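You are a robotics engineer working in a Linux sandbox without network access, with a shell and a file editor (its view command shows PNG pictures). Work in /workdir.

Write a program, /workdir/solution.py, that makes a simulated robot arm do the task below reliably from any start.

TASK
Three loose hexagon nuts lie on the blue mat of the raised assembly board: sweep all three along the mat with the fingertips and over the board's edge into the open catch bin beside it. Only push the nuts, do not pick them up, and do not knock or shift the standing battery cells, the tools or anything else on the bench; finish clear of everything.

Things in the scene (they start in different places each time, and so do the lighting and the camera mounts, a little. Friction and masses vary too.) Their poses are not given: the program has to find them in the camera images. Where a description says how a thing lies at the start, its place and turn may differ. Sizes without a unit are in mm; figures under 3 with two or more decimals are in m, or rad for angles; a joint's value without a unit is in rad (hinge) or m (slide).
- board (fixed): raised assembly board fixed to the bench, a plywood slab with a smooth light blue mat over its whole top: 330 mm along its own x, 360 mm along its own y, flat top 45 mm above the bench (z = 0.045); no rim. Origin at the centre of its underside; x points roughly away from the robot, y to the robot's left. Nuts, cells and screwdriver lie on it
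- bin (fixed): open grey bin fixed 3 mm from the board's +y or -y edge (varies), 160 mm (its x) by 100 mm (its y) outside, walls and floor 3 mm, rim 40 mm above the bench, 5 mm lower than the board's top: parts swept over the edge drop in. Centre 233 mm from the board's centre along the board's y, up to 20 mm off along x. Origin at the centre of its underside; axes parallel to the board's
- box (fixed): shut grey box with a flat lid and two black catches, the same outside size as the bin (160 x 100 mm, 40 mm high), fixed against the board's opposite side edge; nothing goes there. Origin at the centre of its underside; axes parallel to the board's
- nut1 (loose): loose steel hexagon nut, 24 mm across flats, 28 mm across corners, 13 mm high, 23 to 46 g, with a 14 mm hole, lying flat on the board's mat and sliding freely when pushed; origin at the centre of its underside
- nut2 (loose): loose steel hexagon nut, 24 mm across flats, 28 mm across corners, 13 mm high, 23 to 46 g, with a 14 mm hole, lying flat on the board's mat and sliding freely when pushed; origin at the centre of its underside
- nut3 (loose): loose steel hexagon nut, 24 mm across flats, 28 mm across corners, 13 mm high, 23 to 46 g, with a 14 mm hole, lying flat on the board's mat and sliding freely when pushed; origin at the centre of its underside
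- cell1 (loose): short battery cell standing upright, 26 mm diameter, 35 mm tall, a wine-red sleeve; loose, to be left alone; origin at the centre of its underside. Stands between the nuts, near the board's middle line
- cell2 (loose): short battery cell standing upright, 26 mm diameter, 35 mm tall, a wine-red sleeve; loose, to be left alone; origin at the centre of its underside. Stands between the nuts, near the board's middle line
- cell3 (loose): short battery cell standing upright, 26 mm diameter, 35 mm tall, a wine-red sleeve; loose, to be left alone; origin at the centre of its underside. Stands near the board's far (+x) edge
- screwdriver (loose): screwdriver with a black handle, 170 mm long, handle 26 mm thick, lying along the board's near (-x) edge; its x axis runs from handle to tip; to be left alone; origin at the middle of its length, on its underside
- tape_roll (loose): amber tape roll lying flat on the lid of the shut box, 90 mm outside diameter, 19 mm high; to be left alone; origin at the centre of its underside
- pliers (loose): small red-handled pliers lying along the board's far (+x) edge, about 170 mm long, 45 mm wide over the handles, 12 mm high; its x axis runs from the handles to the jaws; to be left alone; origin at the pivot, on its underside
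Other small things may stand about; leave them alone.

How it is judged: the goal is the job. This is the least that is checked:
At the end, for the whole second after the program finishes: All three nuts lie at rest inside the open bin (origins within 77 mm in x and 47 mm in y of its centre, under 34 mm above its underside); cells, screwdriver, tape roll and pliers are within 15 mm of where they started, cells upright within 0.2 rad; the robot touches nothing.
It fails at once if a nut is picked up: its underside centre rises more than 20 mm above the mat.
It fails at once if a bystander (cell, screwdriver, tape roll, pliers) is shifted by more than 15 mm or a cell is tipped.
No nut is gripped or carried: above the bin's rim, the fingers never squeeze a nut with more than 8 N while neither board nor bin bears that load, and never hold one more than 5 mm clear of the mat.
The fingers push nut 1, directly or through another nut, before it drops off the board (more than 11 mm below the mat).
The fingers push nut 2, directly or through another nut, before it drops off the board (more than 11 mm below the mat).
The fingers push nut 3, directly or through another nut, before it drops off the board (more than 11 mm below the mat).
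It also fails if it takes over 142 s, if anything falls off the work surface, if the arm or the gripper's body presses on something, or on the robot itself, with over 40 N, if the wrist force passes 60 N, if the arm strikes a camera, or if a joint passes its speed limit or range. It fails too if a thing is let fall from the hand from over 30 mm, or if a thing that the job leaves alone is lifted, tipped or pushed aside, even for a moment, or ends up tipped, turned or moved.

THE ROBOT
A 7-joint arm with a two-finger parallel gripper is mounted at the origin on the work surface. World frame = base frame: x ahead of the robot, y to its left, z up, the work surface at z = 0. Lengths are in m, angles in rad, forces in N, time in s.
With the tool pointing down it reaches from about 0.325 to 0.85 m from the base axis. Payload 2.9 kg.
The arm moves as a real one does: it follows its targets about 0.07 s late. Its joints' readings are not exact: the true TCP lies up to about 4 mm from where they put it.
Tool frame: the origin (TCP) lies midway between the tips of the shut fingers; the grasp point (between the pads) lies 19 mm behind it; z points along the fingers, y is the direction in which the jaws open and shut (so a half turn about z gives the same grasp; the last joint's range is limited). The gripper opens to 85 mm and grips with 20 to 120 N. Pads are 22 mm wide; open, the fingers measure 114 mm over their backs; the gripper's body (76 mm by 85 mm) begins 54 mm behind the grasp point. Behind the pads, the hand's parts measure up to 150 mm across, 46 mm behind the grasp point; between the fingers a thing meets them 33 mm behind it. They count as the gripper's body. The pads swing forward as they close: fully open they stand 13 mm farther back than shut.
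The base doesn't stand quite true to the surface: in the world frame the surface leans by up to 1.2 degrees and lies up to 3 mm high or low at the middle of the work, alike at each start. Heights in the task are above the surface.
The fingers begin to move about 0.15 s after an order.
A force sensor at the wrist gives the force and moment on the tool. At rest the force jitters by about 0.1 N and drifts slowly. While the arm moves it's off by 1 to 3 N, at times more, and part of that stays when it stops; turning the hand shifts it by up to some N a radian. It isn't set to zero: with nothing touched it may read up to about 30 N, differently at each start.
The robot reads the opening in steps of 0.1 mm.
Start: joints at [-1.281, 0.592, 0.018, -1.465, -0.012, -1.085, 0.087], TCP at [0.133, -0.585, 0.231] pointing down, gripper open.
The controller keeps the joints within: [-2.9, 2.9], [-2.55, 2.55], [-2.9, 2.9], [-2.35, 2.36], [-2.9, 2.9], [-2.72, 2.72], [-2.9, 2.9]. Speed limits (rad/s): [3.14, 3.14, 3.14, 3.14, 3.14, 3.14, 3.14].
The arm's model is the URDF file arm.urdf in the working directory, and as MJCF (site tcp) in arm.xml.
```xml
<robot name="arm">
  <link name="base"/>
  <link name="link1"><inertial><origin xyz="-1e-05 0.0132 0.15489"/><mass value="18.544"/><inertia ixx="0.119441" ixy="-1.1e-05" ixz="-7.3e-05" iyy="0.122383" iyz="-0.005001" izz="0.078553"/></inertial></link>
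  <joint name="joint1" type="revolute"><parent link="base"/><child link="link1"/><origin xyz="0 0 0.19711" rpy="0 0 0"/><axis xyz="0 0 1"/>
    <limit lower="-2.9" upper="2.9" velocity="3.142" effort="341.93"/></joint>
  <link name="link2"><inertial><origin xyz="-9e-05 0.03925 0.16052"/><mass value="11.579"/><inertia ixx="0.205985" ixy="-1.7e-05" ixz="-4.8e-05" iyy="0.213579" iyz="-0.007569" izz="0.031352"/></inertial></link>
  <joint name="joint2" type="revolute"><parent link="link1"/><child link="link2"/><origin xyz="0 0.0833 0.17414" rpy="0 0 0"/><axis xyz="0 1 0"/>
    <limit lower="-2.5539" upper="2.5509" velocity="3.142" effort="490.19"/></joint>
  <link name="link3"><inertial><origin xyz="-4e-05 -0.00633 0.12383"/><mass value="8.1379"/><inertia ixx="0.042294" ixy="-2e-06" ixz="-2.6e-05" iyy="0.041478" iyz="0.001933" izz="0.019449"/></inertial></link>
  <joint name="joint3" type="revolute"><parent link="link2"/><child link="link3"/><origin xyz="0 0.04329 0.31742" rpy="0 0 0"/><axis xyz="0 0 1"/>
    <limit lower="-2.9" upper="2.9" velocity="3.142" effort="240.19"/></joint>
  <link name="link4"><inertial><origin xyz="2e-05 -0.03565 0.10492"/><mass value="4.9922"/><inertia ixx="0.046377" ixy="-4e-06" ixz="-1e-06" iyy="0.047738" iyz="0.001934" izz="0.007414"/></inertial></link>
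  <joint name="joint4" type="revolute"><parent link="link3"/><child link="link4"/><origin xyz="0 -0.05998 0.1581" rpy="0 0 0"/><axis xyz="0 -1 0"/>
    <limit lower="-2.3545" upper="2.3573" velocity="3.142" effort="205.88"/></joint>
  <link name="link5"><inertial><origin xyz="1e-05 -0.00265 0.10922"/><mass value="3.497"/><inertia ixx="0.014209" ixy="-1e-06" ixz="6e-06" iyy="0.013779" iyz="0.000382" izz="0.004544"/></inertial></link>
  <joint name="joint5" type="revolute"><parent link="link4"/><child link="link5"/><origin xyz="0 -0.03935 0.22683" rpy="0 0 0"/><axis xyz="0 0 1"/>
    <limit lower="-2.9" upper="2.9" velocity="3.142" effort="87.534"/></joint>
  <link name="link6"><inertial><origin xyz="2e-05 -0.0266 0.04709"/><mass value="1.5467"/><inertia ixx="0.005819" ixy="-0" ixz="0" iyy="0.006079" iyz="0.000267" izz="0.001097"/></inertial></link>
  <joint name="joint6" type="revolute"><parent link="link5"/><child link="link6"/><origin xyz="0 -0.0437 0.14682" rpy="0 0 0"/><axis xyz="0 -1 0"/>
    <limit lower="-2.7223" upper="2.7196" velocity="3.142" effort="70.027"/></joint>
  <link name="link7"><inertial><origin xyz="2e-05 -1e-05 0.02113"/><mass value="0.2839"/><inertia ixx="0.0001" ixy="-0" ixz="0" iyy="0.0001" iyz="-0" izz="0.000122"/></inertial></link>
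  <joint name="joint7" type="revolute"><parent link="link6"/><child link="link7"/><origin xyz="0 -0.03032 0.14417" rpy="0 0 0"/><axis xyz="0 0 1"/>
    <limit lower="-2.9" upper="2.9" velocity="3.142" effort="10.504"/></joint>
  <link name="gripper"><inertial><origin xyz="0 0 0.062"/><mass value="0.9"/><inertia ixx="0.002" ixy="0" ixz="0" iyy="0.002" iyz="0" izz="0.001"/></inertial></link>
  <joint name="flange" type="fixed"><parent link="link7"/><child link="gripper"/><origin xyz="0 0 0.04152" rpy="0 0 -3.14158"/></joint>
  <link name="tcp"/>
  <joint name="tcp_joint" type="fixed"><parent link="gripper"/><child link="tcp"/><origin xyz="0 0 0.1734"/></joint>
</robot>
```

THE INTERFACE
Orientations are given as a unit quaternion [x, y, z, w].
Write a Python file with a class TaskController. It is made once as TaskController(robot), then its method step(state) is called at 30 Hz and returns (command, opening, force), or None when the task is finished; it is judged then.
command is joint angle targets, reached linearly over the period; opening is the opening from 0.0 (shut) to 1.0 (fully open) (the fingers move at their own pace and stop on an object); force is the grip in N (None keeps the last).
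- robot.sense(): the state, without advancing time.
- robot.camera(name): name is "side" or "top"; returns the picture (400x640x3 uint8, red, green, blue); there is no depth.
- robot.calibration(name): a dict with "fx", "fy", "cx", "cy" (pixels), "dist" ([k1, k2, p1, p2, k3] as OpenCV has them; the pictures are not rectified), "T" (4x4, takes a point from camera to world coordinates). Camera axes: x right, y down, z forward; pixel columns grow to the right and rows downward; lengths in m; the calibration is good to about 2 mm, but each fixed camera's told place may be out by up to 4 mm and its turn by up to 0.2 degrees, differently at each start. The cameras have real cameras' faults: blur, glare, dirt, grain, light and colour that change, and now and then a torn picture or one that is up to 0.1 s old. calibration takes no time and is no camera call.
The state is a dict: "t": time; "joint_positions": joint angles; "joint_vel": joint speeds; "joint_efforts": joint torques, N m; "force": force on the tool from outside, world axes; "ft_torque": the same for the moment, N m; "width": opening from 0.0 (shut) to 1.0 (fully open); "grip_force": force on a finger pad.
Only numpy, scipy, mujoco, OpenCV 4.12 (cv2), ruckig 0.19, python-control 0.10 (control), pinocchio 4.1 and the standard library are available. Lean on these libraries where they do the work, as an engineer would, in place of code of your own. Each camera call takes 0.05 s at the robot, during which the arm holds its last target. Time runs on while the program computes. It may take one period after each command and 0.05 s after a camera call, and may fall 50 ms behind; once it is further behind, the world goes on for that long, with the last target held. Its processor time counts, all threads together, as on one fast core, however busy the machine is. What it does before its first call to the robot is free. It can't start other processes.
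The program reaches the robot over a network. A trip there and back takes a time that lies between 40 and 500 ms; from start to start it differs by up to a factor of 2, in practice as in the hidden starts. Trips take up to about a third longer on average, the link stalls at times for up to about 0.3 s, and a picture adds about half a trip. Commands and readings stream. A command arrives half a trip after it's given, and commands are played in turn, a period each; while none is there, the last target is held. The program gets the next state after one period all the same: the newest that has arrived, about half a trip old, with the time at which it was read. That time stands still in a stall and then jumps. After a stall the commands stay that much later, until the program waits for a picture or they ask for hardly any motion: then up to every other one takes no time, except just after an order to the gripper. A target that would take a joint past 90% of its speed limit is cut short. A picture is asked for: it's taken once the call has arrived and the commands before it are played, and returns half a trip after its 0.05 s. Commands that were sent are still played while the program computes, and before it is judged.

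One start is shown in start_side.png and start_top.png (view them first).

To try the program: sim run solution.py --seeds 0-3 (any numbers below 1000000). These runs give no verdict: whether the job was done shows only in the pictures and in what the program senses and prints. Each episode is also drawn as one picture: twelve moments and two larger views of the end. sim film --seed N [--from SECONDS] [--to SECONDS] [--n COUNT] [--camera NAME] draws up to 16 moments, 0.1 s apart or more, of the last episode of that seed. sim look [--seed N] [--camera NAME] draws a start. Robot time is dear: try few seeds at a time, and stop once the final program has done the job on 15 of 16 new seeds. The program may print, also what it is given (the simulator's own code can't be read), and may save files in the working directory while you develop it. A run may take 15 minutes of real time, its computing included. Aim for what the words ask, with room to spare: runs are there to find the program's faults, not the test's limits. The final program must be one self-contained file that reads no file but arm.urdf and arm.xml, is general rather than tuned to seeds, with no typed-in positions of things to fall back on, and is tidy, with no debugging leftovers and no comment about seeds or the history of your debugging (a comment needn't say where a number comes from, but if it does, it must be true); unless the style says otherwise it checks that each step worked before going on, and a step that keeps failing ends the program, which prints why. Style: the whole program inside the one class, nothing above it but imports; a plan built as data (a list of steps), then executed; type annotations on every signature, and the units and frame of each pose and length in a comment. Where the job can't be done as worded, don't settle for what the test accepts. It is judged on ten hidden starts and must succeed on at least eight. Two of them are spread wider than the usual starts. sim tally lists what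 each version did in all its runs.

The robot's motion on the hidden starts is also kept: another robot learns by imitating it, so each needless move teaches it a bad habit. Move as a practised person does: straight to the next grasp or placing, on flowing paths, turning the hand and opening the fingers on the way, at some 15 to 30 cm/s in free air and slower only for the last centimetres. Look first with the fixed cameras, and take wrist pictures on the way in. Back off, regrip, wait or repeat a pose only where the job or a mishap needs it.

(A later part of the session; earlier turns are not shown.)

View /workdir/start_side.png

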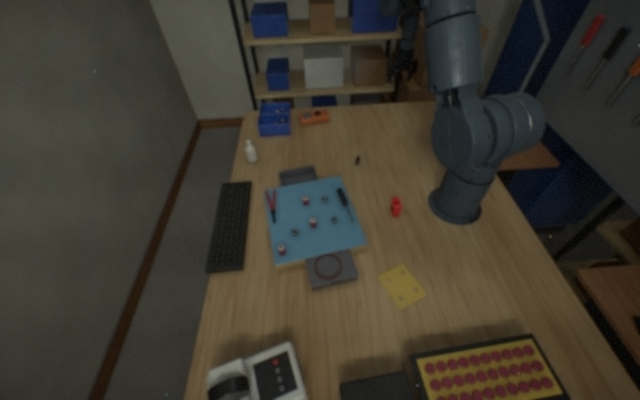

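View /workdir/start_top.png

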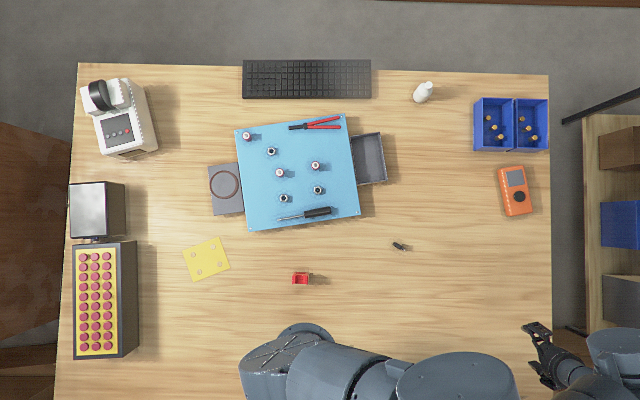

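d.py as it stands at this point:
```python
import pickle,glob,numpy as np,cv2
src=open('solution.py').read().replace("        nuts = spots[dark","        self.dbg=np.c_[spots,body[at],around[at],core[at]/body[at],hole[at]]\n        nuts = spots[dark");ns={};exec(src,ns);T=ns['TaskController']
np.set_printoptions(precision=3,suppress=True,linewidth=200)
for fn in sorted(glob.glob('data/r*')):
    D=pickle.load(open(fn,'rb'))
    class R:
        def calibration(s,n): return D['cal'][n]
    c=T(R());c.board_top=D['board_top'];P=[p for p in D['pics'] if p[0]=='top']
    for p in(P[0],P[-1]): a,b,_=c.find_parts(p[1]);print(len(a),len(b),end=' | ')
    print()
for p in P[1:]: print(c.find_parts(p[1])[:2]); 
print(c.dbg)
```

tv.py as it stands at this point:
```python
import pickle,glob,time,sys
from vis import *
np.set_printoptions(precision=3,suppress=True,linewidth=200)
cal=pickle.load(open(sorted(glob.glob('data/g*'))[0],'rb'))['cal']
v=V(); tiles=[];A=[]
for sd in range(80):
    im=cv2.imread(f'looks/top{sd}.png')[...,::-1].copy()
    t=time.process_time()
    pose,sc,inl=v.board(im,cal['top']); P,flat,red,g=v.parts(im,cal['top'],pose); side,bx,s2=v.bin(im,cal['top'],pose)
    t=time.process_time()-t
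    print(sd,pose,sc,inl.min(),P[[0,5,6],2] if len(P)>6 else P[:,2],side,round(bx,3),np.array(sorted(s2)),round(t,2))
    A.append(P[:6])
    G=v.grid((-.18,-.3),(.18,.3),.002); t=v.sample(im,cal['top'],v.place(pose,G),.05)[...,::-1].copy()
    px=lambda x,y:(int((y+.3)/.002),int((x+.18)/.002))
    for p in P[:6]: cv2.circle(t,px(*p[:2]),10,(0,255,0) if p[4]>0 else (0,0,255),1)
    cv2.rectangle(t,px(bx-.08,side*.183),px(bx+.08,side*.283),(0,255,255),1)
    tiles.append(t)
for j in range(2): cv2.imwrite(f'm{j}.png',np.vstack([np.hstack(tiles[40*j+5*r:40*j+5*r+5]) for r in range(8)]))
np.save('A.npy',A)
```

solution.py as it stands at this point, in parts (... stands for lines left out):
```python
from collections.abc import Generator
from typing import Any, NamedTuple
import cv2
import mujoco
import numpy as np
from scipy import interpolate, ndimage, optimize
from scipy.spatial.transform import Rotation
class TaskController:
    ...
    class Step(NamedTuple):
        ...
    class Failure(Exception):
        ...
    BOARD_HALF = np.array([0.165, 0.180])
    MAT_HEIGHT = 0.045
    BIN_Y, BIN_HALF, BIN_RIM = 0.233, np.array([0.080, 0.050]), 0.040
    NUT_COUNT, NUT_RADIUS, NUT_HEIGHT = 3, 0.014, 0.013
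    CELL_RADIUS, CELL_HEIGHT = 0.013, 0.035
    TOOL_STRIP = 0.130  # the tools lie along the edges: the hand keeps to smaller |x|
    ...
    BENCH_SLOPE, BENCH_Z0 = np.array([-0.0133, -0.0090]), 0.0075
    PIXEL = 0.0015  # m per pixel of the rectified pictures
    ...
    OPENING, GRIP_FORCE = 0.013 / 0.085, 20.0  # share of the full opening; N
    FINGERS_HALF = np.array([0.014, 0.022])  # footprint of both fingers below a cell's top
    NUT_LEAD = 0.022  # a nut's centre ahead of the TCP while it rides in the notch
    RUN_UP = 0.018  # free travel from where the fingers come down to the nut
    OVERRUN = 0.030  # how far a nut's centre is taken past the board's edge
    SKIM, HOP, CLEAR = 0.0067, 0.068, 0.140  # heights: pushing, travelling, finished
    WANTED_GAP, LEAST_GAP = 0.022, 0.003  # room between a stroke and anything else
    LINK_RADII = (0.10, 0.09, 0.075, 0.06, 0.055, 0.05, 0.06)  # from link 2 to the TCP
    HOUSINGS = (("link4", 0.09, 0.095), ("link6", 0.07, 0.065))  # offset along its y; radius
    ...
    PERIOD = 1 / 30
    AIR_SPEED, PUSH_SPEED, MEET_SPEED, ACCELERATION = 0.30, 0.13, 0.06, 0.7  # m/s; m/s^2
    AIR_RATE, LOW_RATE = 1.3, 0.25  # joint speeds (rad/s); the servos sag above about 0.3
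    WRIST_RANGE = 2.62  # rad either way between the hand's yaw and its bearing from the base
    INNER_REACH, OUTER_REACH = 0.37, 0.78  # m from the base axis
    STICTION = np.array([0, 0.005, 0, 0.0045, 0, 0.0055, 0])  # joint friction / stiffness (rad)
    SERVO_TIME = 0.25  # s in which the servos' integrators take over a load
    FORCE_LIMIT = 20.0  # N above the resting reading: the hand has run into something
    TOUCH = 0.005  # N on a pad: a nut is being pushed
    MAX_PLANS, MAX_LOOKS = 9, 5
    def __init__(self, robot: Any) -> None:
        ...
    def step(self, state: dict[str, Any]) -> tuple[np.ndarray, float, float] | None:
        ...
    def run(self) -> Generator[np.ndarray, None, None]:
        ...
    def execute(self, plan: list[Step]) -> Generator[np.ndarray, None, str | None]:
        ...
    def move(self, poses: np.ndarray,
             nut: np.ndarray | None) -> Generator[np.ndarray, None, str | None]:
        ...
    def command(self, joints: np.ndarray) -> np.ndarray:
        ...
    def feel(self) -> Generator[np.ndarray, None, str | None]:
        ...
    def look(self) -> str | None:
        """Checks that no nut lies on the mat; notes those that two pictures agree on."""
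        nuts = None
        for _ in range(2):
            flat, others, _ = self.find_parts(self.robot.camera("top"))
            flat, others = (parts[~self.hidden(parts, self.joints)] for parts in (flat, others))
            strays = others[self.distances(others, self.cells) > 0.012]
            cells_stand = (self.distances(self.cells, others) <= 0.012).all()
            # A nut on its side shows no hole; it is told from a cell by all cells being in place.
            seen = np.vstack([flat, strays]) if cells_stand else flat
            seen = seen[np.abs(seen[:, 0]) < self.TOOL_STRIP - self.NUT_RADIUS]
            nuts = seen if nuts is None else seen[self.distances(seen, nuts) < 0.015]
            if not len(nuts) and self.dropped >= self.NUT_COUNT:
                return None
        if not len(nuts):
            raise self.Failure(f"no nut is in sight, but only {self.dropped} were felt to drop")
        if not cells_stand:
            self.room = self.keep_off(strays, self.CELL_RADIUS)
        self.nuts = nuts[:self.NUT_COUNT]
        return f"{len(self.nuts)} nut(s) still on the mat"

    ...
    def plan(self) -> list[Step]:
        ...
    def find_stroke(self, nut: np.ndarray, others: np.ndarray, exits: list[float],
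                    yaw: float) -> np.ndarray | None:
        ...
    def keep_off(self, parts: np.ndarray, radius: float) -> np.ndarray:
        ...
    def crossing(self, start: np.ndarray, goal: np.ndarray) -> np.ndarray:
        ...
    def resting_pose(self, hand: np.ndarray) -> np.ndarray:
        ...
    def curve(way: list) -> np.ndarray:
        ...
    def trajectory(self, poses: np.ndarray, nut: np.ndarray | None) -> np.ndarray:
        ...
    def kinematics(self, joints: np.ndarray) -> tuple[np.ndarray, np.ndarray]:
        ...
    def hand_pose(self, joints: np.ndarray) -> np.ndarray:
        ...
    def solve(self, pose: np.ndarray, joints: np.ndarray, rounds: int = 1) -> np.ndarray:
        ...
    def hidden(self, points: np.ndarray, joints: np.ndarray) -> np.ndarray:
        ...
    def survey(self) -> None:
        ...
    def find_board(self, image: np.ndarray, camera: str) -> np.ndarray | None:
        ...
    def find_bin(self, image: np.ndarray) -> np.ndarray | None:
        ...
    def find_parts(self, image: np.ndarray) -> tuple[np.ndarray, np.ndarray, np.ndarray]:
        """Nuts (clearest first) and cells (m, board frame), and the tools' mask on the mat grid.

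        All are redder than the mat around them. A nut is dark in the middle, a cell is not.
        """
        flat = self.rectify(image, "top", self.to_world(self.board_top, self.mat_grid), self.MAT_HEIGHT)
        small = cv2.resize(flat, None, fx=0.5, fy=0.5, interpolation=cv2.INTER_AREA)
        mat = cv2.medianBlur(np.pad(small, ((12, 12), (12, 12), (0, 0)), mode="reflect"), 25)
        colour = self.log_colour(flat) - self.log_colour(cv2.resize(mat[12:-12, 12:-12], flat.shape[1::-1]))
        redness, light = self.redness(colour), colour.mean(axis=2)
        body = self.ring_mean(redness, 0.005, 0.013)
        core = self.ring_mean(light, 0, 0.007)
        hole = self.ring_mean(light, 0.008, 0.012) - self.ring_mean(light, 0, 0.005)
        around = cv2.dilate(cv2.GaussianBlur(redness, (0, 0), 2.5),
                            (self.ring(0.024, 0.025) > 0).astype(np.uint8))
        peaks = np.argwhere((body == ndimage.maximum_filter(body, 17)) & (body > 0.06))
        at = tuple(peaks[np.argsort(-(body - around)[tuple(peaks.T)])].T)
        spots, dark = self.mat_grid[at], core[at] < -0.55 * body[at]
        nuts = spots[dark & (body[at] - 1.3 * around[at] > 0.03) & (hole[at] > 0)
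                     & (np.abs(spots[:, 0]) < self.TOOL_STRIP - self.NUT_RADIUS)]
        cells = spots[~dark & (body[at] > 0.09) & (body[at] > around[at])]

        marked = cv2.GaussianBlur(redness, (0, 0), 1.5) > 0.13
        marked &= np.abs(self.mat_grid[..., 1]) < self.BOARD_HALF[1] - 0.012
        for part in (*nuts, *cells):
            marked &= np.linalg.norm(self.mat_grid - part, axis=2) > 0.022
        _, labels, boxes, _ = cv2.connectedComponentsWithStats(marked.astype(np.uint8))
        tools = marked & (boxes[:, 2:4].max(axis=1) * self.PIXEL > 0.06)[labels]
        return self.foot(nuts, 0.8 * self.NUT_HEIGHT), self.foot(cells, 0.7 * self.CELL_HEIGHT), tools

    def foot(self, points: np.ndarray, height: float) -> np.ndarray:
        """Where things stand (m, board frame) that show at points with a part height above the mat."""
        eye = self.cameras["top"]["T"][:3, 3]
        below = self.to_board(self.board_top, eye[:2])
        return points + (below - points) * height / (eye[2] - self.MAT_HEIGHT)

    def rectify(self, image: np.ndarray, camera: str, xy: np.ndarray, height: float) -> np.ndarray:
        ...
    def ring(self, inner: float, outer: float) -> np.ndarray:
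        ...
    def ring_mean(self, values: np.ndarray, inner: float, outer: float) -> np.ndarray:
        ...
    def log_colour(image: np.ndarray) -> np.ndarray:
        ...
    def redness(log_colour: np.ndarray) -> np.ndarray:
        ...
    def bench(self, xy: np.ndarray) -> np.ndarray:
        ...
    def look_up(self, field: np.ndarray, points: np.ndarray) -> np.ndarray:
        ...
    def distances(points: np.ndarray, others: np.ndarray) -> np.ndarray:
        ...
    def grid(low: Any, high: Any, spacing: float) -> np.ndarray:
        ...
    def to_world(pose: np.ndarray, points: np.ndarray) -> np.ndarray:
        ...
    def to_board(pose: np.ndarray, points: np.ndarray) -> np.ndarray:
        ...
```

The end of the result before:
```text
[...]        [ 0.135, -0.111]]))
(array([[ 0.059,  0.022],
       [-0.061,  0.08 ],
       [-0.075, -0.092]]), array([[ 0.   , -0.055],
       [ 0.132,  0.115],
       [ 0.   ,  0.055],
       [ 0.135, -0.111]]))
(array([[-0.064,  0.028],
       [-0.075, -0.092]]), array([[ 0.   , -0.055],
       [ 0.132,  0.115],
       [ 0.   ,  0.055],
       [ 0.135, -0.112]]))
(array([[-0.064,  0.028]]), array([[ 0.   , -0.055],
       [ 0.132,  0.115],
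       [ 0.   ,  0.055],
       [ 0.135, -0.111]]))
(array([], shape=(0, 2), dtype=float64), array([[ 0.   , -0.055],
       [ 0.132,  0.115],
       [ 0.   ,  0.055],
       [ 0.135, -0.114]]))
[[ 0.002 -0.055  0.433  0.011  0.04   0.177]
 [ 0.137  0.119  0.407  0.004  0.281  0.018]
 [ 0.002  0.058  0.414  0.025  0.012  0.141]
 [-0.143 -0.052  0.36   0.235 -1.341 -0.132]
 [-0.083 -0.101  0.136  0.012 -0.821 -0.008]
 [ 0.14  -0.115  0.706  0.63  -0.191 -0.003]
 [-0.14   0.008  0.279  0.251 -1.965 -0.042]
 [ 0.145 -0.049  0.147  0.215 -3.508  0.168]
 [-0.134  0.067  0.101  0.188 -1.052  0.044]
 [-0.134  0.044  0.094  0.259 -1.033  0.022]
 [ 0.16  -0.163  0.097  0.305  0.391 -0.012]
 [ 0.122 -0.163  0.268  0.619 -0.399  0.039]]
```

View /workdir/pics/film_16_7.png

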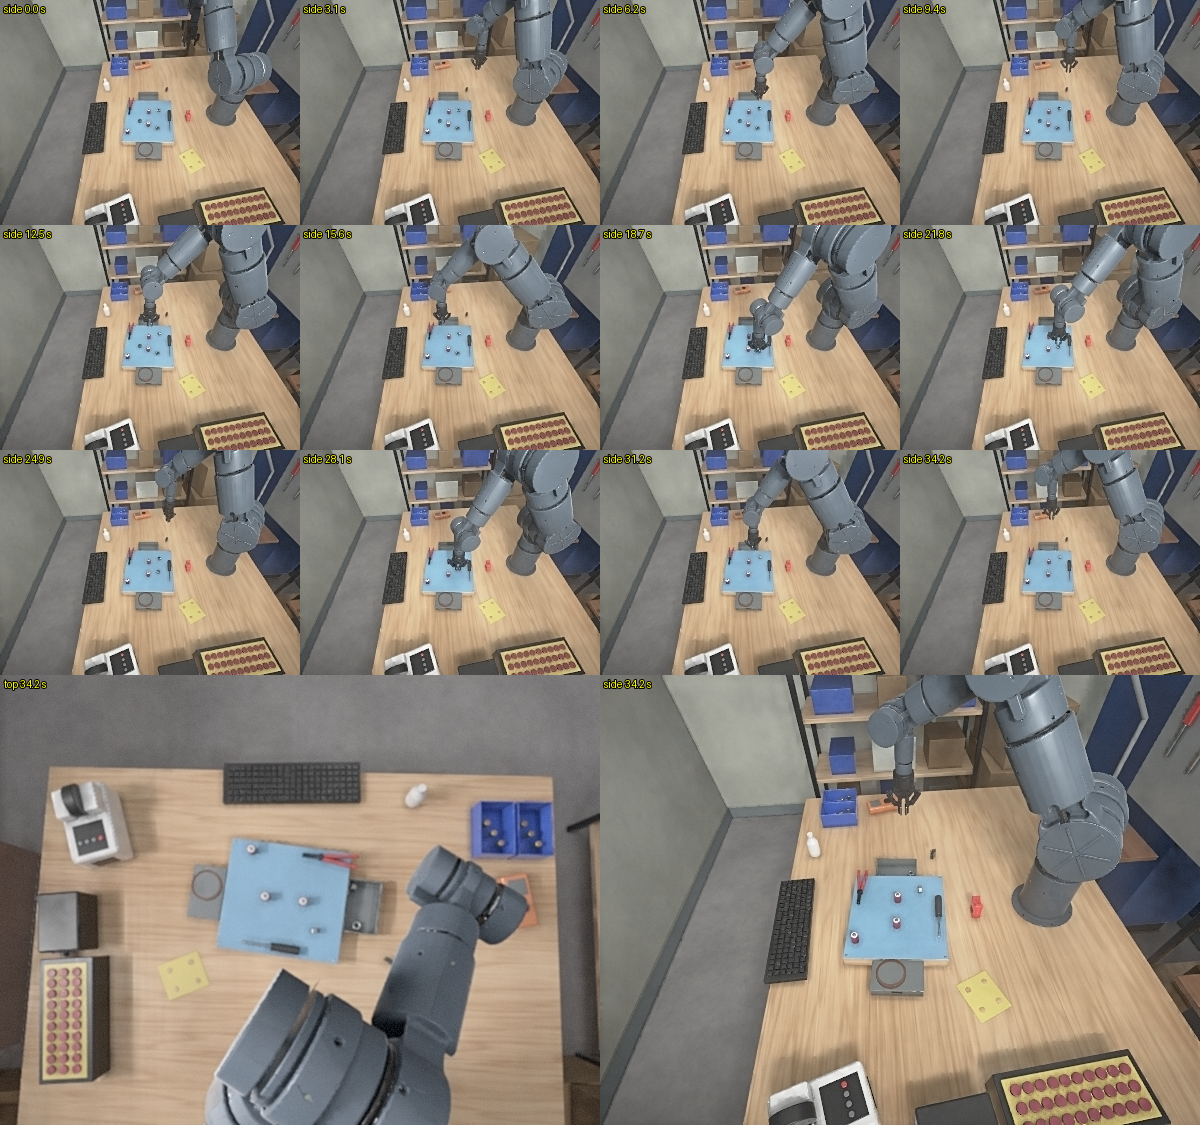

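```bash
cd /workdir; python - <<'E'
s=open('solution.py').read()
def rep(a,b):
    global s
    assert s.count(a)==1,a
    s=s.replace(a,b)
def between(a,b,new):
    global s
    i=s.index(a);j=s.index(b,i);s=s[:i]+new+s[j:]
between("        redness, light =","        marked = cv2.Gauss",'''        redness = self.redness(colour)
        body = self.ring_mean(redness, 0.005, 0.013)
        core = self.ring_mean(colour.mean(axis=2), 0, 0.007)
        around = cv2.dilate(cv2.GaussianBlur(redness, (0, 0), 2.5),
                            (self.ring(0.024, 0.025) > 0).astype(np.uint8))
        score = body - 1.3 * around  # high only for a thing with mat all around it
        peaks = np.argwhere((body == ndimage.maximum_filter(body, 17)) & (body > 0.07) & (score > 0.03))
        at = tuple(peaks[np.argsort(-score[tuple(peaks.T)])].T)
        spots, dark = self.mat_grid[at], core[at] < -0.55 * body[at]
        nuts, cells = spots[dark & self.between_tools(spots)], spots[~dark]

''')
rep("            seen = seen[np.abs(seen[:, 0]) < self.TOOL_STRIP - self.NUT_RADIUS]\n","            seen = seen[self.between_tools(seen)]\n")
rep("# A nut on its side shows no hole; it is told from a cell by all cells being in place.","# A nut on its side may look like a cell, but is none if all cells are in place.")
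rep("    def foot(self",'''    def between_tools(self, points: np.ndarray) -> np.ndarray:
        """Which points (m, board frame) leave room for a nut between the tool strips."""
        return np.abs(points[:, 0]) < self.TOOL_STRIP - self.NUT_RADIUS

    def foot(self''')
open('solution.py','w').write(s)
E
cat > d.py <<'E'
import pickle,glob,numpy as np,cv2,collections
from solution import TaskController as T
class R:
    def calibration(s,n): return pickle.load(open(sorted(glob.glob('data/g*'))[0],'rb'))['cal'][n]
c=T(R());C=collections.Counter()
for sd in [*range(80),*range(100,340)]:
    im=cv2.imread(f'looks/top{sd}.png')[...,::-1].copy();c.board_top=c.find_board(im,'top');n,ce,tl=c.find_parts(im)
    key=(len(n),int((abs(ce[:,0])<.11).sum()),len(ce),bool(tl[abs(c.mat_grid[...,0])<.1].any()));C[key]+=1
    if key!=(3,2,3,False):print(sd,key,n.round(3).ravel(),ce.round(3).ravel())
print(C)
for fn in sorted(glob.glob('data/r*')):
    D=pickle.load(open(fn,'rb'));c.cameras=D['cal'];c.board_top=D['board_top'];P=[p for p in D['pics'] if p[0]=='top']
    for p in(P[0],P[-1]): a,b,_=c.find_parts(p[1]);print(len(a),len(b),end=' | ')
    print()
E
OMP_NUM_THREADS=1 python d.py;  cat solution.py wrap.txt > dbg.py; cat dbg.py - > inj.py <<'E'
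    n = 0
    def survey(s):
        super().survey()
        i = np.argmax(s.nuts[:, 1] * s.bin[1]); s.nuts[i, 1] += 0.06 * np.sign(s.bin[1])
    def move(s, poses, nut):
        s.n += 1; s.k = 0; s.FORCE_LIMIT = 20.0
        return (yield from super().move(poses, nut))
    def command(s, q):
        s.k += 1
        if s.n == 4 and s.k == 85: s.FORCE_LIMIT = 0.0
        return super().command(q)
E
sim run inj.py --seeds 7
```

```text
Counter({(3, 2, 3, False): 320})
3 3 | 0 3 | 
3 3 | 0 3 | 
3 3 | 0 3 | 
3 3 | 0 3 | 
3 3 | 0 3 | 
3 3 | 0 3 | 
3 3 | 0 3 | 
3 3 | 0 3 | 
3 3 | 0 3 | 
3 3 | 0 3 | 
3 3 | 1 3 | 
seed 7: ran (36.38 s, 0.12 s of it while the program computed)
  peaks (forces smoothed over 0.04 s; joint_speed as a share of its limit): {'wrist_N': 10.48, 'joint_speed': 0.37}
  printed:
    Planning anew: the nut slipped from the notch.
    Planning anew: 3 nut(s) still on the mat.
    Planning anew: the hand met a force of 1 N.
    Planning anew: 2 nut(s) still on the mat.
    Done: all nuts went over the edge into the bin and the mat is bare.
    data/r1799218181049960519.pkl [0.0016 0.0012 0.    ] 7
seed 7 drawn, picture: /workdir/pics/film_17_7.png
1 run
```

View /workdir/pics/film_17_7.png

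```bash
cd /workdir; cat solution.py; awk 'length>104' solution.py
```

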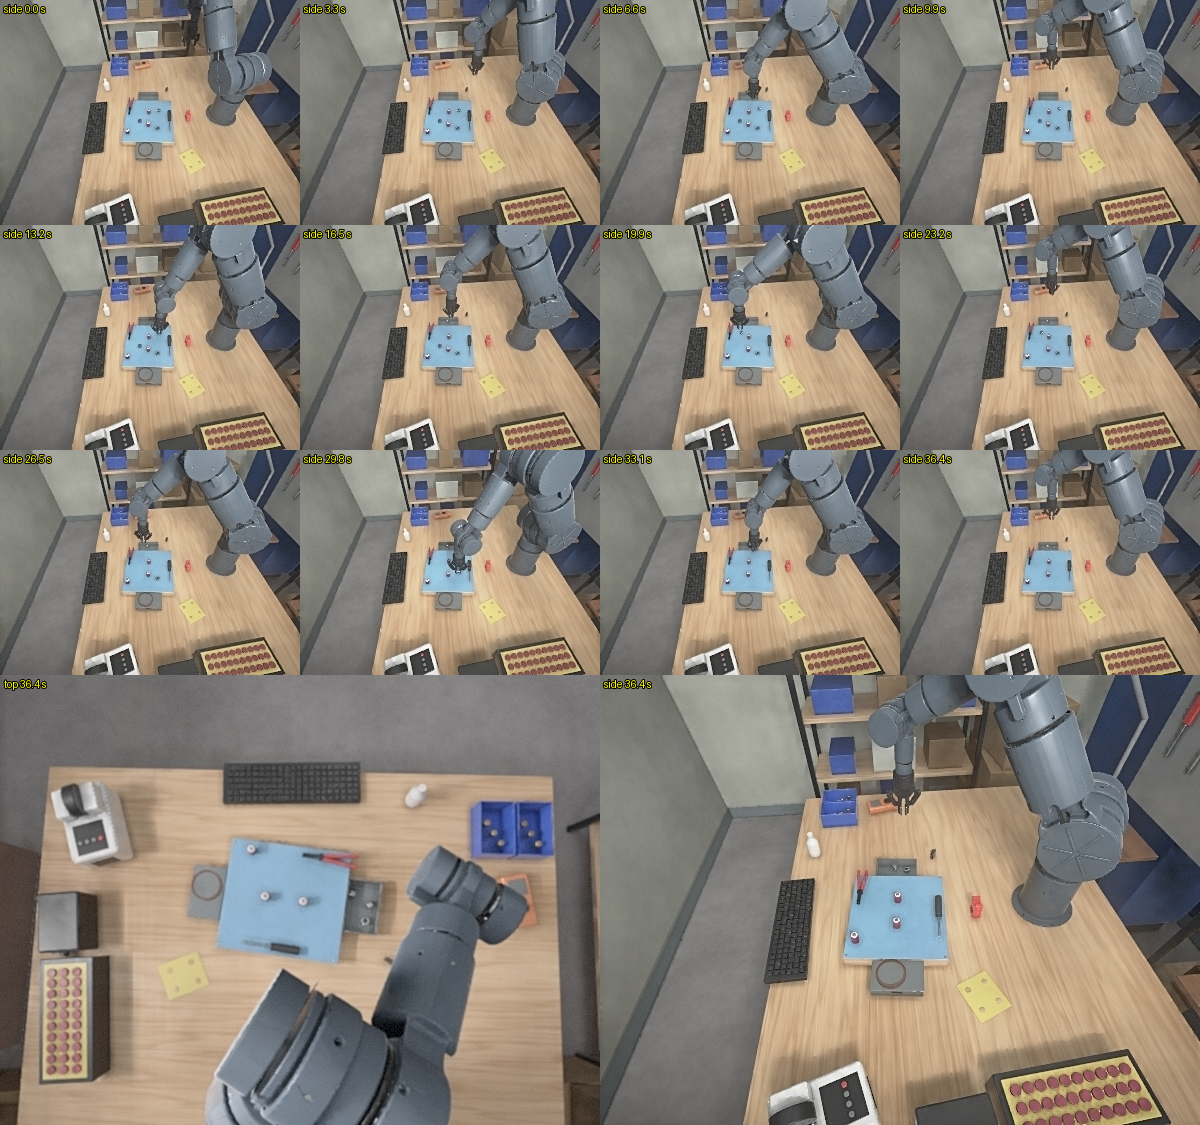

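```text
from collections.abc import Generator
from typing import Any, NamedTuple

import cv2
import mujoco
import numpy as np
from scipy import interpolate, ndimage, optimize
from scipy.spatial.transform import Rotation


class TaskController:
    """Sweeps three nuts off the board into the bin, one stroke for each.

    The fingers stand a little less than the length of a nut's flat apart: the nut rides in the
    notch between their edges and follows a curved stroke, but cannot wedge there. Each stroke
    is confirmed by touch, and the bare mat by a picture at the end.

    Lengths are in m, angles in rad, forces in N and times in s.
    World frame: the robot's base. Board frame: origin at the board's centre, x away from the
    robot, y to its left. A board pose is (x, y, yaw) in the world frame. A hand pose is the
    TCP's (x, y, height above the mat, yaw of the tool's x) in the world frame, tool down.
    """

    class Step(NamedTuple):
        action: str  # "move", "feel" (the nut went over the edge) or "look" (the mat is bare)
        poses: np.ndarray | None = None  # hand poses along a move (m, rad; world frame)
        nut: np.ndarray | None = None  # (x, y) of the nut that a move meets (m, world frame)

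    class Failure(Exception):
        """A fault that ends the program."""

    # The scene (m; board frame, heights above the bench or the mat).
    BOARD_HALF = np.array([0.165, 0.180])
    MAT_HEIGHT = 0.045
    BIN_Y, BIN_HALF, BIN_RIM = 0.233, np.array([0.080, 0.050]), 0.040
    NUT_COUNT, NUT_RADIUS, NUT_HEIGHT = 3, 0.014, 0.013
    CELL_RADIUS, CELL_HEIGHT = 0.013, 0.035
    TOOL_STRIP = 0.130  # the tools lie along the edges: the hand keeps to smaller |x|
    # The bench as the arm feels it, measured by touch: z = a x + b y + c (m, world frame).
    BENCH_SLOPE, BENCH_Z0 = np.array([-0.0133, -0.0090]), 0.0075
    PIXEL = 0.0015  # m per pixel of the rectified pictures

    # The hand (m; tool frame, heights above the mat).
    OPENING, GRIP_FORCE = 0.013 / 0.085, 20.0  # share of the full opening; N
    FINGERS_HALF = np.array([0.014, 0.022])  # footprint of both fingers below a cell's top
    NUT_LEAD = 0.022  # a nut's centre ahead of the TCP while it rides in the notch
    RUN_UP = 0.018  # free travel from where the fingers come down to the nut
    OVERRUN = 0.030  # how far a nut's centre is taken past the board's edge
    SKIM, HOP, CLEAR = 0.0067, 0.068, 0.140  # heights: pushing, travelling, finished
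    WANTED_GAP, LEAST_GAP = 0.022, 0.003  # room between a stroke and anything else
    LINK_RADII = (0.10, 0.09, 0.075, 0.06, 0.055, 0.05, 0.06)  # from link 2 to the TCP
    HOUSINGS = (("link4", 0.09, 0.095), ("link6", 0.07, 0.065))  # offset along its y; radius

    # Motion.
    PERIOD = 1 / 30
    AIR_SPEED, PUSH_SPEED, MEET_SPEED, ACCELERATION = 0.30, 0.13, 0.06, 0.7  # m/s; m/s^2
    AIR_RATE, LOW_RATE = 1.3, 0.25  # joint speeds (rad/s); the servos sag above about 0.3
    WRIST_RANGE = 2.62  # rad either way between the hand's yaw and its bearing from the base
    INNER_REACH, OUTER_REACH = 0.37, 0.78  # m from the base axis
    STICTION = np.array([0, 0.005, 0, 0.0045, 0, 0.0055, 0])  # joint friction / stiffness (rad)
    SERVO_TIME = 0.25  # s in which the servos' integrators take over a load
    FORCE_LIMIT = 20.0  # N above the resting reading: the hand has run into something
    TOUCH = 0.005  # N on a pad: a nut is being pushed
    MAX_PLANS, MAX_LOOKS = 9, 5

    def __init__(self, robot: Any) -> None:
        self.model = mujoco.MjModel.from_xml_path("arm.xml")
        self.data = mujoco.MjData(self.model)
        self.robot = robot
        self.cameras = {name: robot.calibration(name) for name in ("top", "side")}
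        self.state: dict[str, Any] = {}
        self.joints = np.zeros(7)  # last joint target (rad)
        self.friction = np.zeros(7)  # friction each joint now meets, as a joint offset (rad)
        self.absorbed = np.zeros(7)  # the part of it that the servos already carry (rad)
        self.board = np.zeros(3)  # board pose from both cameras
        self.board_top = np.zeros(3)  # board pose as the top camera alone has it
        self.bin = np.zeros(2)  # the bin's centre (m, board frame)
        self.nuts: np.ndarray | None = None  # nuts on the mat (m, board frame); None: unknown
        self.cells = np.zeros((0, 2))  # cells on the mat (m, board frame)
        self.dropped = 0  # nuts felt to go over the edge above the bin
        self.touches: list[tuple[np.ndarray, bool]] = []  # this move's joint readings, nut felt?
        self.room = np.zeros((0, 0))  # distance to cells and tools over the mat grid (m)
        self.mat_grid = self.grid(-self.BOARD_HALF + 0.005, self.BOARD_HALF - 0.005, self.PIXEL)
        self.skim = self.SKIM
        self.program = self.run()

    def step(self, state: dict[str, Any]) -> tuple[np.ndarray, float, float] | None:
        self.state = state
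        self.touches.append((state["joint_positions"], state["grip_force"] > self.TOUCH))
        target = next(self.program, None)
        return None if target is None else (target, self.OPENING, self.GRIP_FORCE)

    # ------------------------------------------------------------------ executing the plan

    def run(self) -> Generator[np.ndarray, None, None]:
        """Looks, plans and executes; a step that fails leads to a new plan."""
        self.joints = np.array(self.state["joint_positions"])
        try:
            self.survey()
            for _ in range(self.MAX_PLANS):
                fault = yield from self.execute(self.plan())
                if fault is None:
                    print("Done: all nuts went over the edge into the bin and the mat is bare.")
                    return
                print(f"Planning anew: {fault}.")
            raise self.Failure("the sweeping keeps failing")
        except self.Failure as failure:
            print(f"Giving up: {failure}.")

    def execute(self, plan: list[Step]) -> Generator[np.ndarray, None, str | None]:
        """Runs the steps in turn; returns the first fault, or None."""
        self.nuts = None
        for step in plan:
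            if step.action == "move":
                fault = yield from self.move(step.poses, step.nut)
            elif step.action == "feel":
                fault = yield from self.feel()
            else:
                fault = self.look()
            if fault:
                return fault
        return None

    def move(self, poses: np.ndarray,
             nut: np.ndarray | None) -> Generator[np.ndarray, None, str | None]:
        """Follows a path of hand poses; lifts the hand if it runs into something."""
        rest, self.touches = np.array(self.state["force"]), []
        for joints in self.trajectory(poses, nut):
            load = self.state["force"] - rest
            if np.linalg.norm(load) > self.FORCE_LIMIT:
                here = self.hand_pose(self.joints)
                lift = self.curve([here, here + [0, 0, 0.01, 0],
                                   [*here[:2], max(self.HOP, here[2] + 0.02), here[3]]])
                yield from map(self.command, self.trajectory(lift, None))
                if load[2] > self.FORCE_LIMIT / 2:
                    self.skim = self.SKIM + 0.0015
                return f"the hand met a force of {np.linalg.norm(load):.0f} N"
            yield self.command(joints)
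        return None

    def command(self, joints: np.ndarray) -> np.ndarray:
        """Joint target plus a fading lead that frees a joint from friction when it reverses."""
        change = joints - self.joints
        self.joints = joints
        self.friction = np.clip(self.friction + 8 * change, -self.STICTION, self.STICTION)
        lead = self.friction - self.absorbed
        self.absorbed = self.absorbed + lead * self.PERIOD / self.SERVO_TIME
        return joints + lead

    def feel(self) -> Generator[np.ndarray, None, str | None]:
        """Checks that the pads felt the nut up to the board's edge and lost it beyond."""
        for _ in range(round(2.0 / self.PERIOD)):  # the readings trail the commands
            hands = np.array([self.hand_pose(joints) for joints, _ in self.touches])
            felt = np.array([touch for _, touch in self.touches])
            beyond = (self.to_board(self.board, hands[:, :2])[:, 1] * np.sign(self.bin[1])
                      + self.NUT_LEAD - self.BOARD_HALF[1])  # the notch past the edge (m)
            if beyond[-1] > self.OVERRUN - 0.008 and not felt[-1]:
                if not felt.any():
                    return "the fingers missed the nut"
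                lost = beyond[np.flatnonzero(felt)[-1] + 1]
                if lost < -0.005:
                    return "the nut slipped from the notch"
                self.dropped += 1
                return None
            yield self.command(self.joints)
        return "the stroke did not end freely"

    def look(self) -> str | None:
        """Checks that no nut lies on the mat; notes those that two pictures agree on."""
        nuts = None
        for _ in range(2):
            flat, others, _ = self.find_parts(self.robot.camera("top"))
            flat, others = (parts[~self.hidden(parts, self.joints)] for parts in (flat, others))
            strays = others[self.distances(others, self.cells) > 0.012]
            cells_stand = (self.distances(self.cells, others) <= 0.012).all()
            # A nut on its side may look like a cell, but is none if all cells are in place.
            seen = np.vstack([flat, strays]) if cells_stand else flat
            seen = seen[self.between_tools(seen)]
            nuts = seen if nuts is None else seen[self.distances(seen, nuts) < 0.015]
            if not len(nuts) and self.dropped >= self.NUT_COUNT:
                return None
        if not len(nuts):
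            raise self.Failure(f"no nut is in sight, but only {self.dropped} were felt to drop")
        if not cells_stand:
            self.room = self.keep_off(strays, self.CELL_RADIUS)
        self.nuts = nuts[:self.NUT_COUNT]
        return f"{len(self.nuts)} nut(s) still on the mat"

    # ------------------------------------------------------------------ planning

    def plan(self) -> list[Step]:
        """A stroke for each known nut, nearest the bin first, then a look from clear of the board."""
        hand = self.hand_pose(self.joints)
        if self.nuts is None:
            way = self.crossing(hand, self.resting_pose(hand))
            return [self.Step("move", self.curve(way)), self.Step("look")]
        steps, exits = [], []
        left = self.nuts[np.argsort(-self.nuts[:, 1] * self.bin[1])]
        while len(left):
            for index, nut in enumerate(left):
                others = np.delete(left, index, axis=0)
                stroke = self.find_stroke(nut, others, exits, hand[3])
                if stroke is not None:
                    break
            else:
                raise self.Failure("no nut has a free way to the bin")
            left, end = others, stroke[-1]
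            exits.append(self.to_board(self.board, end[:2])[0])
            ahead = (end - stroke[-2])[:2]
            past = end[:2] + 0.012 * ahead / np.linalg.norm(ahead)
            way = [*self.crossing(hand, np.array([*stroke[0, :2], self.HOP, stroke[0, 3]])),
                   *stroke, [*past, self.HOP / 2, end[3]]]
            hand = np.array([*(end[:2] if len(left) else past), self.HOP, end[3]])
            way.append(hand if len(left) else self.resting_pose(hand))
            steps += [self.Step("move", self.curve(way), self.to_world(self.board, nut)),
                      self.Step("feel")]
        return [*steps, self.Step("look")]

    def find_stroke(self, nut: np.ndarray, others: np.ndarray, exits: list[float],
                    yaw: float) -> np.ndarray | None:
        """Hand poses of the best stroke that takes a nut into the bin, or None.

        nut, the other nuts and the x of the earlier strokes' exits are in m in the board frame;
        yaw is the hand's before the stroke. The candidates are cubic Bezier curves.
        """
        side = np.sign(self.bin[1])
        first, last, offset = (a.ravel() for a in np.meshgrid(
            np.radians([-80, -60, -45, *range(-32, 33, 8), 45, 60, 80]),
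            np.radians(np.arange(-32, 33, 8)), np.linspace(-0.042, 0.042, 7)))
        start, finish = (np.c_[np.sin(a), side * np.cos(a)] for a in (first, last))
        goal = np.c_[self.bin[0] + offset,
                     np.full_like(offset, side * (self.BOARD_HALF[1] + self.OVERRUN))]
        span = np.linalg.norm(goal - nut, axis=1, keepdims=True)
        bezier = interpolate.BPoly(np.array([np.broadcast_to(nut, goal.shape), nut + start * span / 3,
                                             goal - finish * span / 3, goal])[:, None], [0, 1])
        share = np.linspace(0, 1, 20)
        centre, ahead = bezier(share), bezier(share, 1)  # indexed by sample, candidate, axis
        ahead /= np.linalg.norm(ahead, axis=2, keepdims=True)
        tcp = np.concatenate([[nut - (self.NUT_LEAD + self.RUN_UP) * start],
                              centre - self.NUT_LEAD * ahead])
        ahead = np.concatenate([[start], ahead])

        room = self.keep_off(others, self.NUT_RADIUS)
        outline = self.grid(-np.ones(2), np.ones(2), 1.0).reshape(-1, 2, 1, 1, 1)
        fingers = (tcp + outline[:, 0] * self.FINGERS_HALF[0] * ahead
                   + outline[:, 1] * self.FINGERS_HALF[1] * ahead[..., ::-1] * [-1, 1])
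        gap = self.look_up(room, fingers).min(axis=0)
        gap[1:] = np.minimum(gap[1:], self.look_up(room, centre) - self.NUT_RADIUS)

        world = self.to_world(self.board, tcp)
        yaws = np.unwrap(np.arctan2(ahead[..., 1], ahead[..., 0]), axis=0) + self.board[2]
        yaws += np.pi * np.round((yaw - yaws[0]) / np.pi)
        wrist = np.arctan2(world[..., 1], world[..., 0]) - yaws
        flip = np.abs(wrist).max(axis=0) > self.WRIST_RANGE
        yaws += np.pi * flip * np.sign(wrist.mean(axis=0))

        steps = np.linalg.norm(np.diff(centre, axis=0), axis=2)
        turns = np.abs(np.diff(yaws[1:], axis=0))
        at_edge = np.abs(centre[..., 1]) > self.BOARD_HALF[1] - 0.005
        off_centre = (np.abs(centre[..., 0] - self.bin[0]) * at_edge).max(axis=0)
        cost = (steps.sum(axis=0) + 0.06 * turns.sum(axis=0) + 0.3 * flip
                + 15 * np.maximum(self.WANTED_GAP - gap.min(axis=0), 0)
                + 10 * np.maximum(self.WANTED_GAP - gap, 0).mean(axis=0)
                + 3 * np.maximum(off_centre - 0.040, 0)
                + 10 * np.maximum(self.INNER_REACH - np.linalg.norm(world, axis=2).min(axis=0), 0)
                + 2 * sum(np.maximum(0.030 - np.abs(goal[:, 0] - x), 0) for x in exits))
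        cost[(gap.min(axis=0) < self.LEAST_GAP) | ((turns / steps).max(axis=0) > 1 / 0.025)
             | (off_centre > self.BIN_HALF[0] - 2 * self.NUT_RADIUS)] = np.inf
        best = int(cost.argmin())
        if np.isinf(cost[best]):
            return None
< truncated lines 272-335 >
... poses[:, 2] < self.NUT_HEIGHT
            contact = (low & (np.linalg.norm(poses[:, :2] - nut, axis=1) < self.NUT_LEAD)).argmax()
            meeting = slice(low.argmax(), contact)
            speed[meeting] = np.minimum(speed[meeting], self.MEET_SPEED)
        speed[[0, -1]] = 0
        index = np.arange(len(speed))
        speed = np.sqrt((speed ** 2 + 2 * self.ACCELERATION * spacing
                         * np.abs(index[:, None] - index)).min(axis=1))
        times = np.r_[0, (2 * spacing / (speed[1:] + speed[:-1])).cumsum()]
        ticks = np.arange(-2 * self.PERIOD, times[-1] + 4 * self.PERIOD, self.PERIOD)
        progress = ndimage.gaussian_filter1d(np.interp(ticks, times, index), 1.5, mode="nearest")
        return interpolate.make_interp_spline(index, joints)(progress)

    # ------------------------------------------------------------------ the arm

    def kinematics(self, joints: np.ndarray) -> tuple[np.ndarray, np.ndarray]:
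        """The TCP's position (m) and rotation matrix in the world frame."""
        self.data.qpos[:] = joints
        mujoco.mj_kinematics(self.model, self.data)
        return self.data.site("tcp").xpos.copy(), self.data.site("tcp").xmat.reshape(3, 3).copy()

    def hand_pose(self, joints: np.ndarray) -> np.ndarray:
        """The hand pose at these joint angles."""
        position, rotation = self.kinematics(joints)
        height = position[2] - self.bench(position[:2]) - self.MAT_HEIGHT
        yaw = np.arctan2(rotation[1, 0], rotation[0, 0])
        return np.array([*position[:2], height, np.unwrap([joints[0] - joints[6], yaw])[1]])

    def solve(self, pose: np.ndarray, joints: np.ndarray, rounds: int = 1) -> np.ndarray:
        """Joint angles for a hand pose by Newton steps from joints; joint 3 stays as it is."""
        goal = np.array([*pose[:2], self.bench(pose[:2]) + self.MAT_HEIGHT + pose[2]])
        cos, sin = np.cos(pose[3]), np.sin(pose[3])
        facing = np.array([[cos, sin, 0], [sin, -cos, 0], [0, 0, -1]])
        joints, jacobian, free = joints.copy(), np.zeros((6, 7)), [0, 1, 3, 4, 5, 6]
        for _ in range(rounds):
            position, rotation = self.kinematics(joints)
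            mujoco.mj_comPos(self.model, self.data)
            mujoco.mj_jacSite(self.model, self.data, jacobian[:3], jacobian[3:], 0)
            error = np.r_[goal - position, Rotation.from_matrix(facing @ rotation.T).as_rotvec()]
            change = np.linalg.solve(jacobian[:, free], error)
            joints[free] += change / max(1.0, np.abs(change).max() / 0.6)
        return joints

    def hidden(self, points: np.ndarray, joints: np.ndarray) -> np.ndarray:
        """Which points on the mat (m, board frame) the arm, as spheres, hides from the top camera."""
        tip, _ = self.kinematics(joints)
        chain = np.vstack([self.data.xpos[2:], tip])
        centres = list(np.linspace(chain[:-1], chain[1:], 8).reshape(-1, 3))
        radii = list(self.LINK_RADII * 8)
        for link, offset, radius in self.HOUSINGS:
            centres.append(self.data.body(link).xpos + offset * self.data.body(link).xmat[1::3])
            radii.append(radius)
        eye = self.cameras["top"]["T"][:3, 3]
        xy = self.to_world(self.board_top, points)
        rays = np.c_[xy, self.bench(xy) + self.MAT_HEIGHT] - eye
        rays /= np.linalg.norm(rays, axis=1, keepdims=True)
        miss = np.linalg.norm(np.cross(rays[:, None], np.array(centres) - eye), axis=2)
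        return (miss < radii).any(axis=1)

    # ------------------------------------------------------------------ seeing

    def survey(self) -> None:
        """Finds board, bin, nuts and obstacles before the arm moves."""
        for look in range(self.MAX_LOOKS):
            image = self.robot.camera("top")
            pose = self.find_board(image, "top")
            if pose is None:
                fault = "the board is not found"
                continue
            self.board = self.board_top = pose
            centre = self.find_bin(image)
            nuts, cells, tools = self.find_parts(image)
            if centre is None or len(nuts) < self.NUT_COUNT:
                fault = "the bin is not found" if centre is None else f"{len(nuts)} nuts are found"
                continue
            second = self.find_board(self.robot.camera("side"), "side")
            if second is not None and np.linalg.norm(second[:2] - pose[:2]) < 0.016:
                self.board = pose + (second - pose) * [0.5, 0.3, 0.0]
            elif look == 0:
                continue
            self.bin, self.nuts, self.cells = centre, nuts[:self.NUT_COUNT], cells
            blocked = tools | (np.abs(self.mat_grid[..., 0]) > self.TOOL_STRIP)
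            self.room = ndimage.distance_transform_edt(~blocked) * self.PIXEL
            self.room = self.keep_off(cells, self.CELL_RADIUS)
            return
        raise self.Failure(fault)

    def find_board(self, image: np.ndarray, camera: str) -> np.ndarray | None:
        """The board pose: a coarse search for a blue rectangle, then a fit to its edges."""
        red, green, blue = cv2.split(image.astype(np.float32))
        cell = 0.006
        bench = self.grid((0.1, -0.6), (1.06, 0.6), cell)  # m, world frame
        tint = self.rectify(np.log((green + 20) / (red + 20)), camera, bench, self.MAT_HEIGHT)
        tint = np.clip(tint - np.median(tint), 0, None)
        tint = np.minimum(tint, np.percentile(tint, 95).astype(np.float32))  # no bluer than the mat
        size = np.round(2 * self.BOARD_HALF[::-1] / cell).astype(int) | 1
        best, pose = -np.inf, np.zeros(3)
        for degrees in range(-42, 43, 3):
            turn = cv2.getRotationMatrix2D((tint.shape[1] / 2, tint.shape[0] / 2), -degrees, 1)
            turned = cv2.warpAffine(tint, turn, tint.shape[::-1])
            _, score, _, at = cv2.minMaxLoc(cv2.blur(turned, size) - cv2.blur(turned, size + 8))
            if score > best:
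                pixel = cv2.invertAffineTransform(turn) @ [*at, 1]
                best, pose = score, np.r_[bench[0, 0] + cell * pixel[::-1], np.radians(degrees)]

        blueness = cv2.GaussianBlur((green + blue) / 2 - red, (0, 0), 0.7)
        normals = np.repeat([[1.0, 0], [-1, 0], [0, 1], [0, -1]], 40, axis=0)
        along = np.tile(np.linspace(-0.92, 0.92, 40), 4)[:, None] * np.abs(normals[:, ::-1])
        rim = (normals + along) * self.BOARD_HALF
        for reach in (0.020, 0.009):
            offsets = np.arange(-reach, reach, 0.0005)
            probes = self.to_world(pose, rim[:, None] + offsets[:, None] * normals[:, None])
            slopes = ndimage.gaussian_filter1d(self.rectify(blueness, camera, probes, self.MAT_HEIGHT),
                                               4, order=1, mode="nearest")
            edge = probes[np.arange(len(rim)), slopes.argmin(axis=1)]
            fit = optimize.least_squares(
                lambda p: (self.to_board(p[:3], edge) * normals).sum(axis=1) - np.abs(normals) @ p[3:],
                np.r_[pose, self.BOARD_HALF], loss="cauchy", f_scale=0.001)
            pose = fit.x[:3]
        support = (np.abs(fit.fun) < 0.0025).reshape(4, -1).mean(axis=1)
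        sized = np.abs(fit.x[3:] / self.BOARD_HALF - 1).max() < 0.04
        return pose if sized and support.min() > 0.35 and support.mean() > 0.7 else None

    def find_bin(self, image: np.ndarray) -> np.ndarray | None:
        """The bin's centre (m, board frame): on the side without the tape roll, between its ends."""
        redness = self.redness(self.log_colour(image))
        angles = np.linspace(0, 2 * np.pi, 24, endpoint=False)
        spokes = np.c_[np.cos(angles), np.sin(angles)]
        smooth, tape = cv2.GaussianBlur(redness, (0, 0), 0.7), []
        for y in (self.BIN_Y, -self.BIN_Y):
            centres = self.grid((-0.08, y - 0.016), (0.08, y + 0.016), 0.002).reshape(-1, 1, 2)
            roll, lid = (self.rectify(smooth, "top", self.to_world(self.board_top, centres + r * spokes),
                                      self.BIN_RIM + 0.015) for r in (0.042, 0.032))
            tape.append(np.percentile(roll - lid, 25, axis=1).max())
        if max(tape) < 1.3 * max(min(tape), 0.01):
            return None
        y = self.BIN_Y if tape[0] < tape[1] else -self.BIN_Y
        strip = self.grid((-0.115, y - 0.035), (0.115, y + 0.035), 0.001)
        profile = self.rectify(redness, "top", self.to_world(self.board_top, strip), self.BIN_RIM)
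        slope = ndimage.gaussian_filter1d(profile.mean(axis=1), 2, order=1)
        length = round(2 * self.BIN_HALF[0] / 0.001)
        near_end = (slope[length:] - slope[:-length]).argmax()
        return np.array([strip[near_end, 0, 0] + self.BIN_HALF[0], y])

    def find_parts(self, image: np.ndarray) -> tuple[np.ndarray, np.ndarray, np.ndarray]:
        """Nuts (clearest first) and cells (m, board frame), and the tools' mask on the mat grid.

        All are redder than the mat around them. A nut is dark in the middle, a cell is not.
        """
        flat = self.rectify(image, "top", self.to_world(self.board_top, self.mat_grid), self.MAT_HEIGHT)
        small = cv2.resize(flat, None, fx=0.5, fy=0.5, interpolation=cv2.INTER_AREA)
        mat = cv2.medianBlur(np.pad(small, ((12, 12), (12, 12), (0, 0)), mode="reflect"), 25)
        colour = self.log_colour(flat) - self.log_colour(cv2.resize(mat[12:-12, 12:-12], flat.shape[1::-1]))
        redness = self.redness(colour)
        body = self.ring_mean(redness, 0.005, 0.013)
        core = self.ring_mean(colour.mean(axis=2), 0, 0.007)
        around = cv2.dilate(cv2.GaussianBlur(redness, (0, 0), 2.5),
                            (self.ring(0.024, 0.025) > 0).astype(np.uint8))
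        score = body - 1.3 * around  # high only for a thing with mat all around it
        peaks = np.argwhere((body == ndimage.maximum_filter(body, 17)) & (body > 0.07) & (score > 0.03))
        at = tuple(peaks[np.argsort(-score[tuple(peaks.T)])].T)
        spots, dark = self.mat_grid[at], core[at] < -0.55 * body[at]
        nuts, cells = spots[dark & self.between_tools(spots)], spots[~dark]

        marked = cv2.GaussianBlur(redness, (0, 0), 1.5) > 0.13
        marked &= np.abs(self.mat_grid[..., 1]) < self.BOARD_HALF[1] - 0.012
        for part in (*nuts, *cells):
            marked &= np.linalg.norm(self.mat_grid - part, axis=2) > 0.022
        _, labels, boxes, _ = cv2.connectedComponentsWithStats(marked.astype(np.uint8))
        tools = marked & (boxes[:, 2:4].max(axis=1) * self.PIXEL > 0.06)[labels]
        return self.foot(nuts, 0.8 * self.NUT_HEIGHT), self.foot(cells, 0.7 * self.CELL_HEIGHT), tools

    def between_tools(self, points: np.ndarray) -> np.ndarray:
        """Which points (m, board frame) leave room for a nut between the tool strips."""
        return np.abs(points[:, 0]) < self.TOOL_STRIP - self.NUT_RADIUS

    def foot(self, points: np.ndarray, height: float) -> np.ndarray:
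        """Where things stand (m, board frame) that show at points with a part height above the mat."""
        eye = self.cameras["top"]["T"][:3, 3]
        below = self.to_board(self.board_top, eye[:2])
        return points + (below - points) * height / (eye[2] - self.MAT_HEIGHT)

    def rectify(self, image: np.ndarray, camera: str, xy: np.ndarray, height: float) -> np.ndarray:
        """The picture's values at a 2-D array of points (m, world frame) height above the bench."""
        lens = self.cameras[camera]
        points = (np.dstack([xy, self.bench(xy) + height]) - lens["T"][:3, 3]) @ lens["T"][:3, :3]
        x, y = points[..., 0] / points[..., 2], points[..., 1] / points[..., 2]
        k1, k2, p1, p2, k3 = lens["dist"]
        r2 = x * x + y * y
        radial = 1 + r2 * (k1 + r2 * (k2 + r2 * k3))
        u = lens["fx"] * (x * radial + 2 * p1 * x * y + p2 * (r2 + 2 * x * x)) + lens["cx"]
        v = lens["fy"] * (y * radial + 2 * p2 * x * y + p1 * (r2 + 2 * y * y)) + lens["cy"]
        return cv2.remap(image, u.astype(np.float32), v.astype(np.float32), cv2.INTER_LINEAR,
                         borderMode=cv2.BORDER_REPLICATE)

    def ring(self, inner: float, outer: float) -> np.ndarray:
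        """Averaging kernel over a ring (radii in m) for rectified pictures."""
        size = int(outer / self.PIXEL) + 1
        radius = np.hypot(*np.mgrid[-size:size + 1, -size:size + 1])
        kernel = np.clip(outer / self.PIXEL - radius + 0.5, 0, 1)
        if inner:
            kernel *= np.clip(radius - inner / self.PIXEL + 0.5, 0, 1)
        return kernel / kernel.sum()

    def ring_mean(self, values: np.ndarray, inner: float, outer: float) -> np.ndarray:
        """Mean of a rectified picture over a ring (radii in m) about each pixel."""
        return cv2.filter2D(values, -1, self.ring(inner, outer), borderType=cv2.BORDER_CONSTANT)

    @staticmethod
    def log_colour(image: np.ndarray) -> np.ndarray:
        return np.log(image.astype(np.float32) + 20)

    @staticmethod
    def redness(log_colour: np.ndarray) -> np.ndarray:
        return log_colour[..., 0] - (log_colour[..., 1] + log_colour[..., 2]) / 2

    # ------------------------------------------------------------------ geometry

    def bench(self, xy: np.ndarray) -> np.ndarray:
        """The bench's z at points (m, world frame)."""
        return xy @ self.BENCH_SLOPE + self.BENCH_Z0

    def look_up(self, field: np.ndarray, points: np.ndarray) -> np.ndarray:
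        """Values of a field over the mat grid at points (m, board frame)."""
        index = np.moveaxis((points - self.mat_grid[0, 0]) / self.PIXEL, -1, 0)
        return ndimage.map_coordinates(field, index, order=0, mode="nearest")

    @staticmethod
    def distances(points: np.ndarray, others: np.ndarray) -> np.ndarray:
        """Distance (m) from each point to the nearest of the others; infinite if there are none."""
        return np.linalg.norm(points[:, None] - others, axis=2).min(axis=1, initial=np.inf)

    @staticmethod
    def grid(low: Any, high: Any, spacing: float) -> np.ndarray:
        """A 2-D array of (x, y) points from corner low to corner high."""
        axes = [np.arange(a, b + spacing / 2, spacing) for a, b in zip(low, high)]
        return np.stack(np.meshgrid(*axes, indexing="ij"), axis=-1)

    @staticmethod
    def to_world(pose: np.ndarray, points: np.ndarray) -> np.ndarray:
        """Points (m) from the frame of the board at pose into the world frame."""
        cos, sin = np.cos(pose[2]), np.sin(pose[2])
        return points @ np.array([[cos, sin], [-sin, cos]]) + pose[:2]

    @staticmethod
    def to_board(pose: np.ndarray, points: np.ndarray) -> np.ndarray:
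        """Points (m) from the world frame into the frame of the board at pose."""
        cos, sin = np.cos(pose[2]), np.sin(pose[2])
        return (points - pose[:2]) @ np.array([[cos, -sin], [sin, cos]])
            roll, lid = (self.rectify(smooth, "top", self.to_world(self.board_top, centres + r * spokes),
        colour = self.log_colour(flat) - self.log_colour(cv2.resize(mat[12:-12, 12:-12], flat.shape[1::-1]))
```

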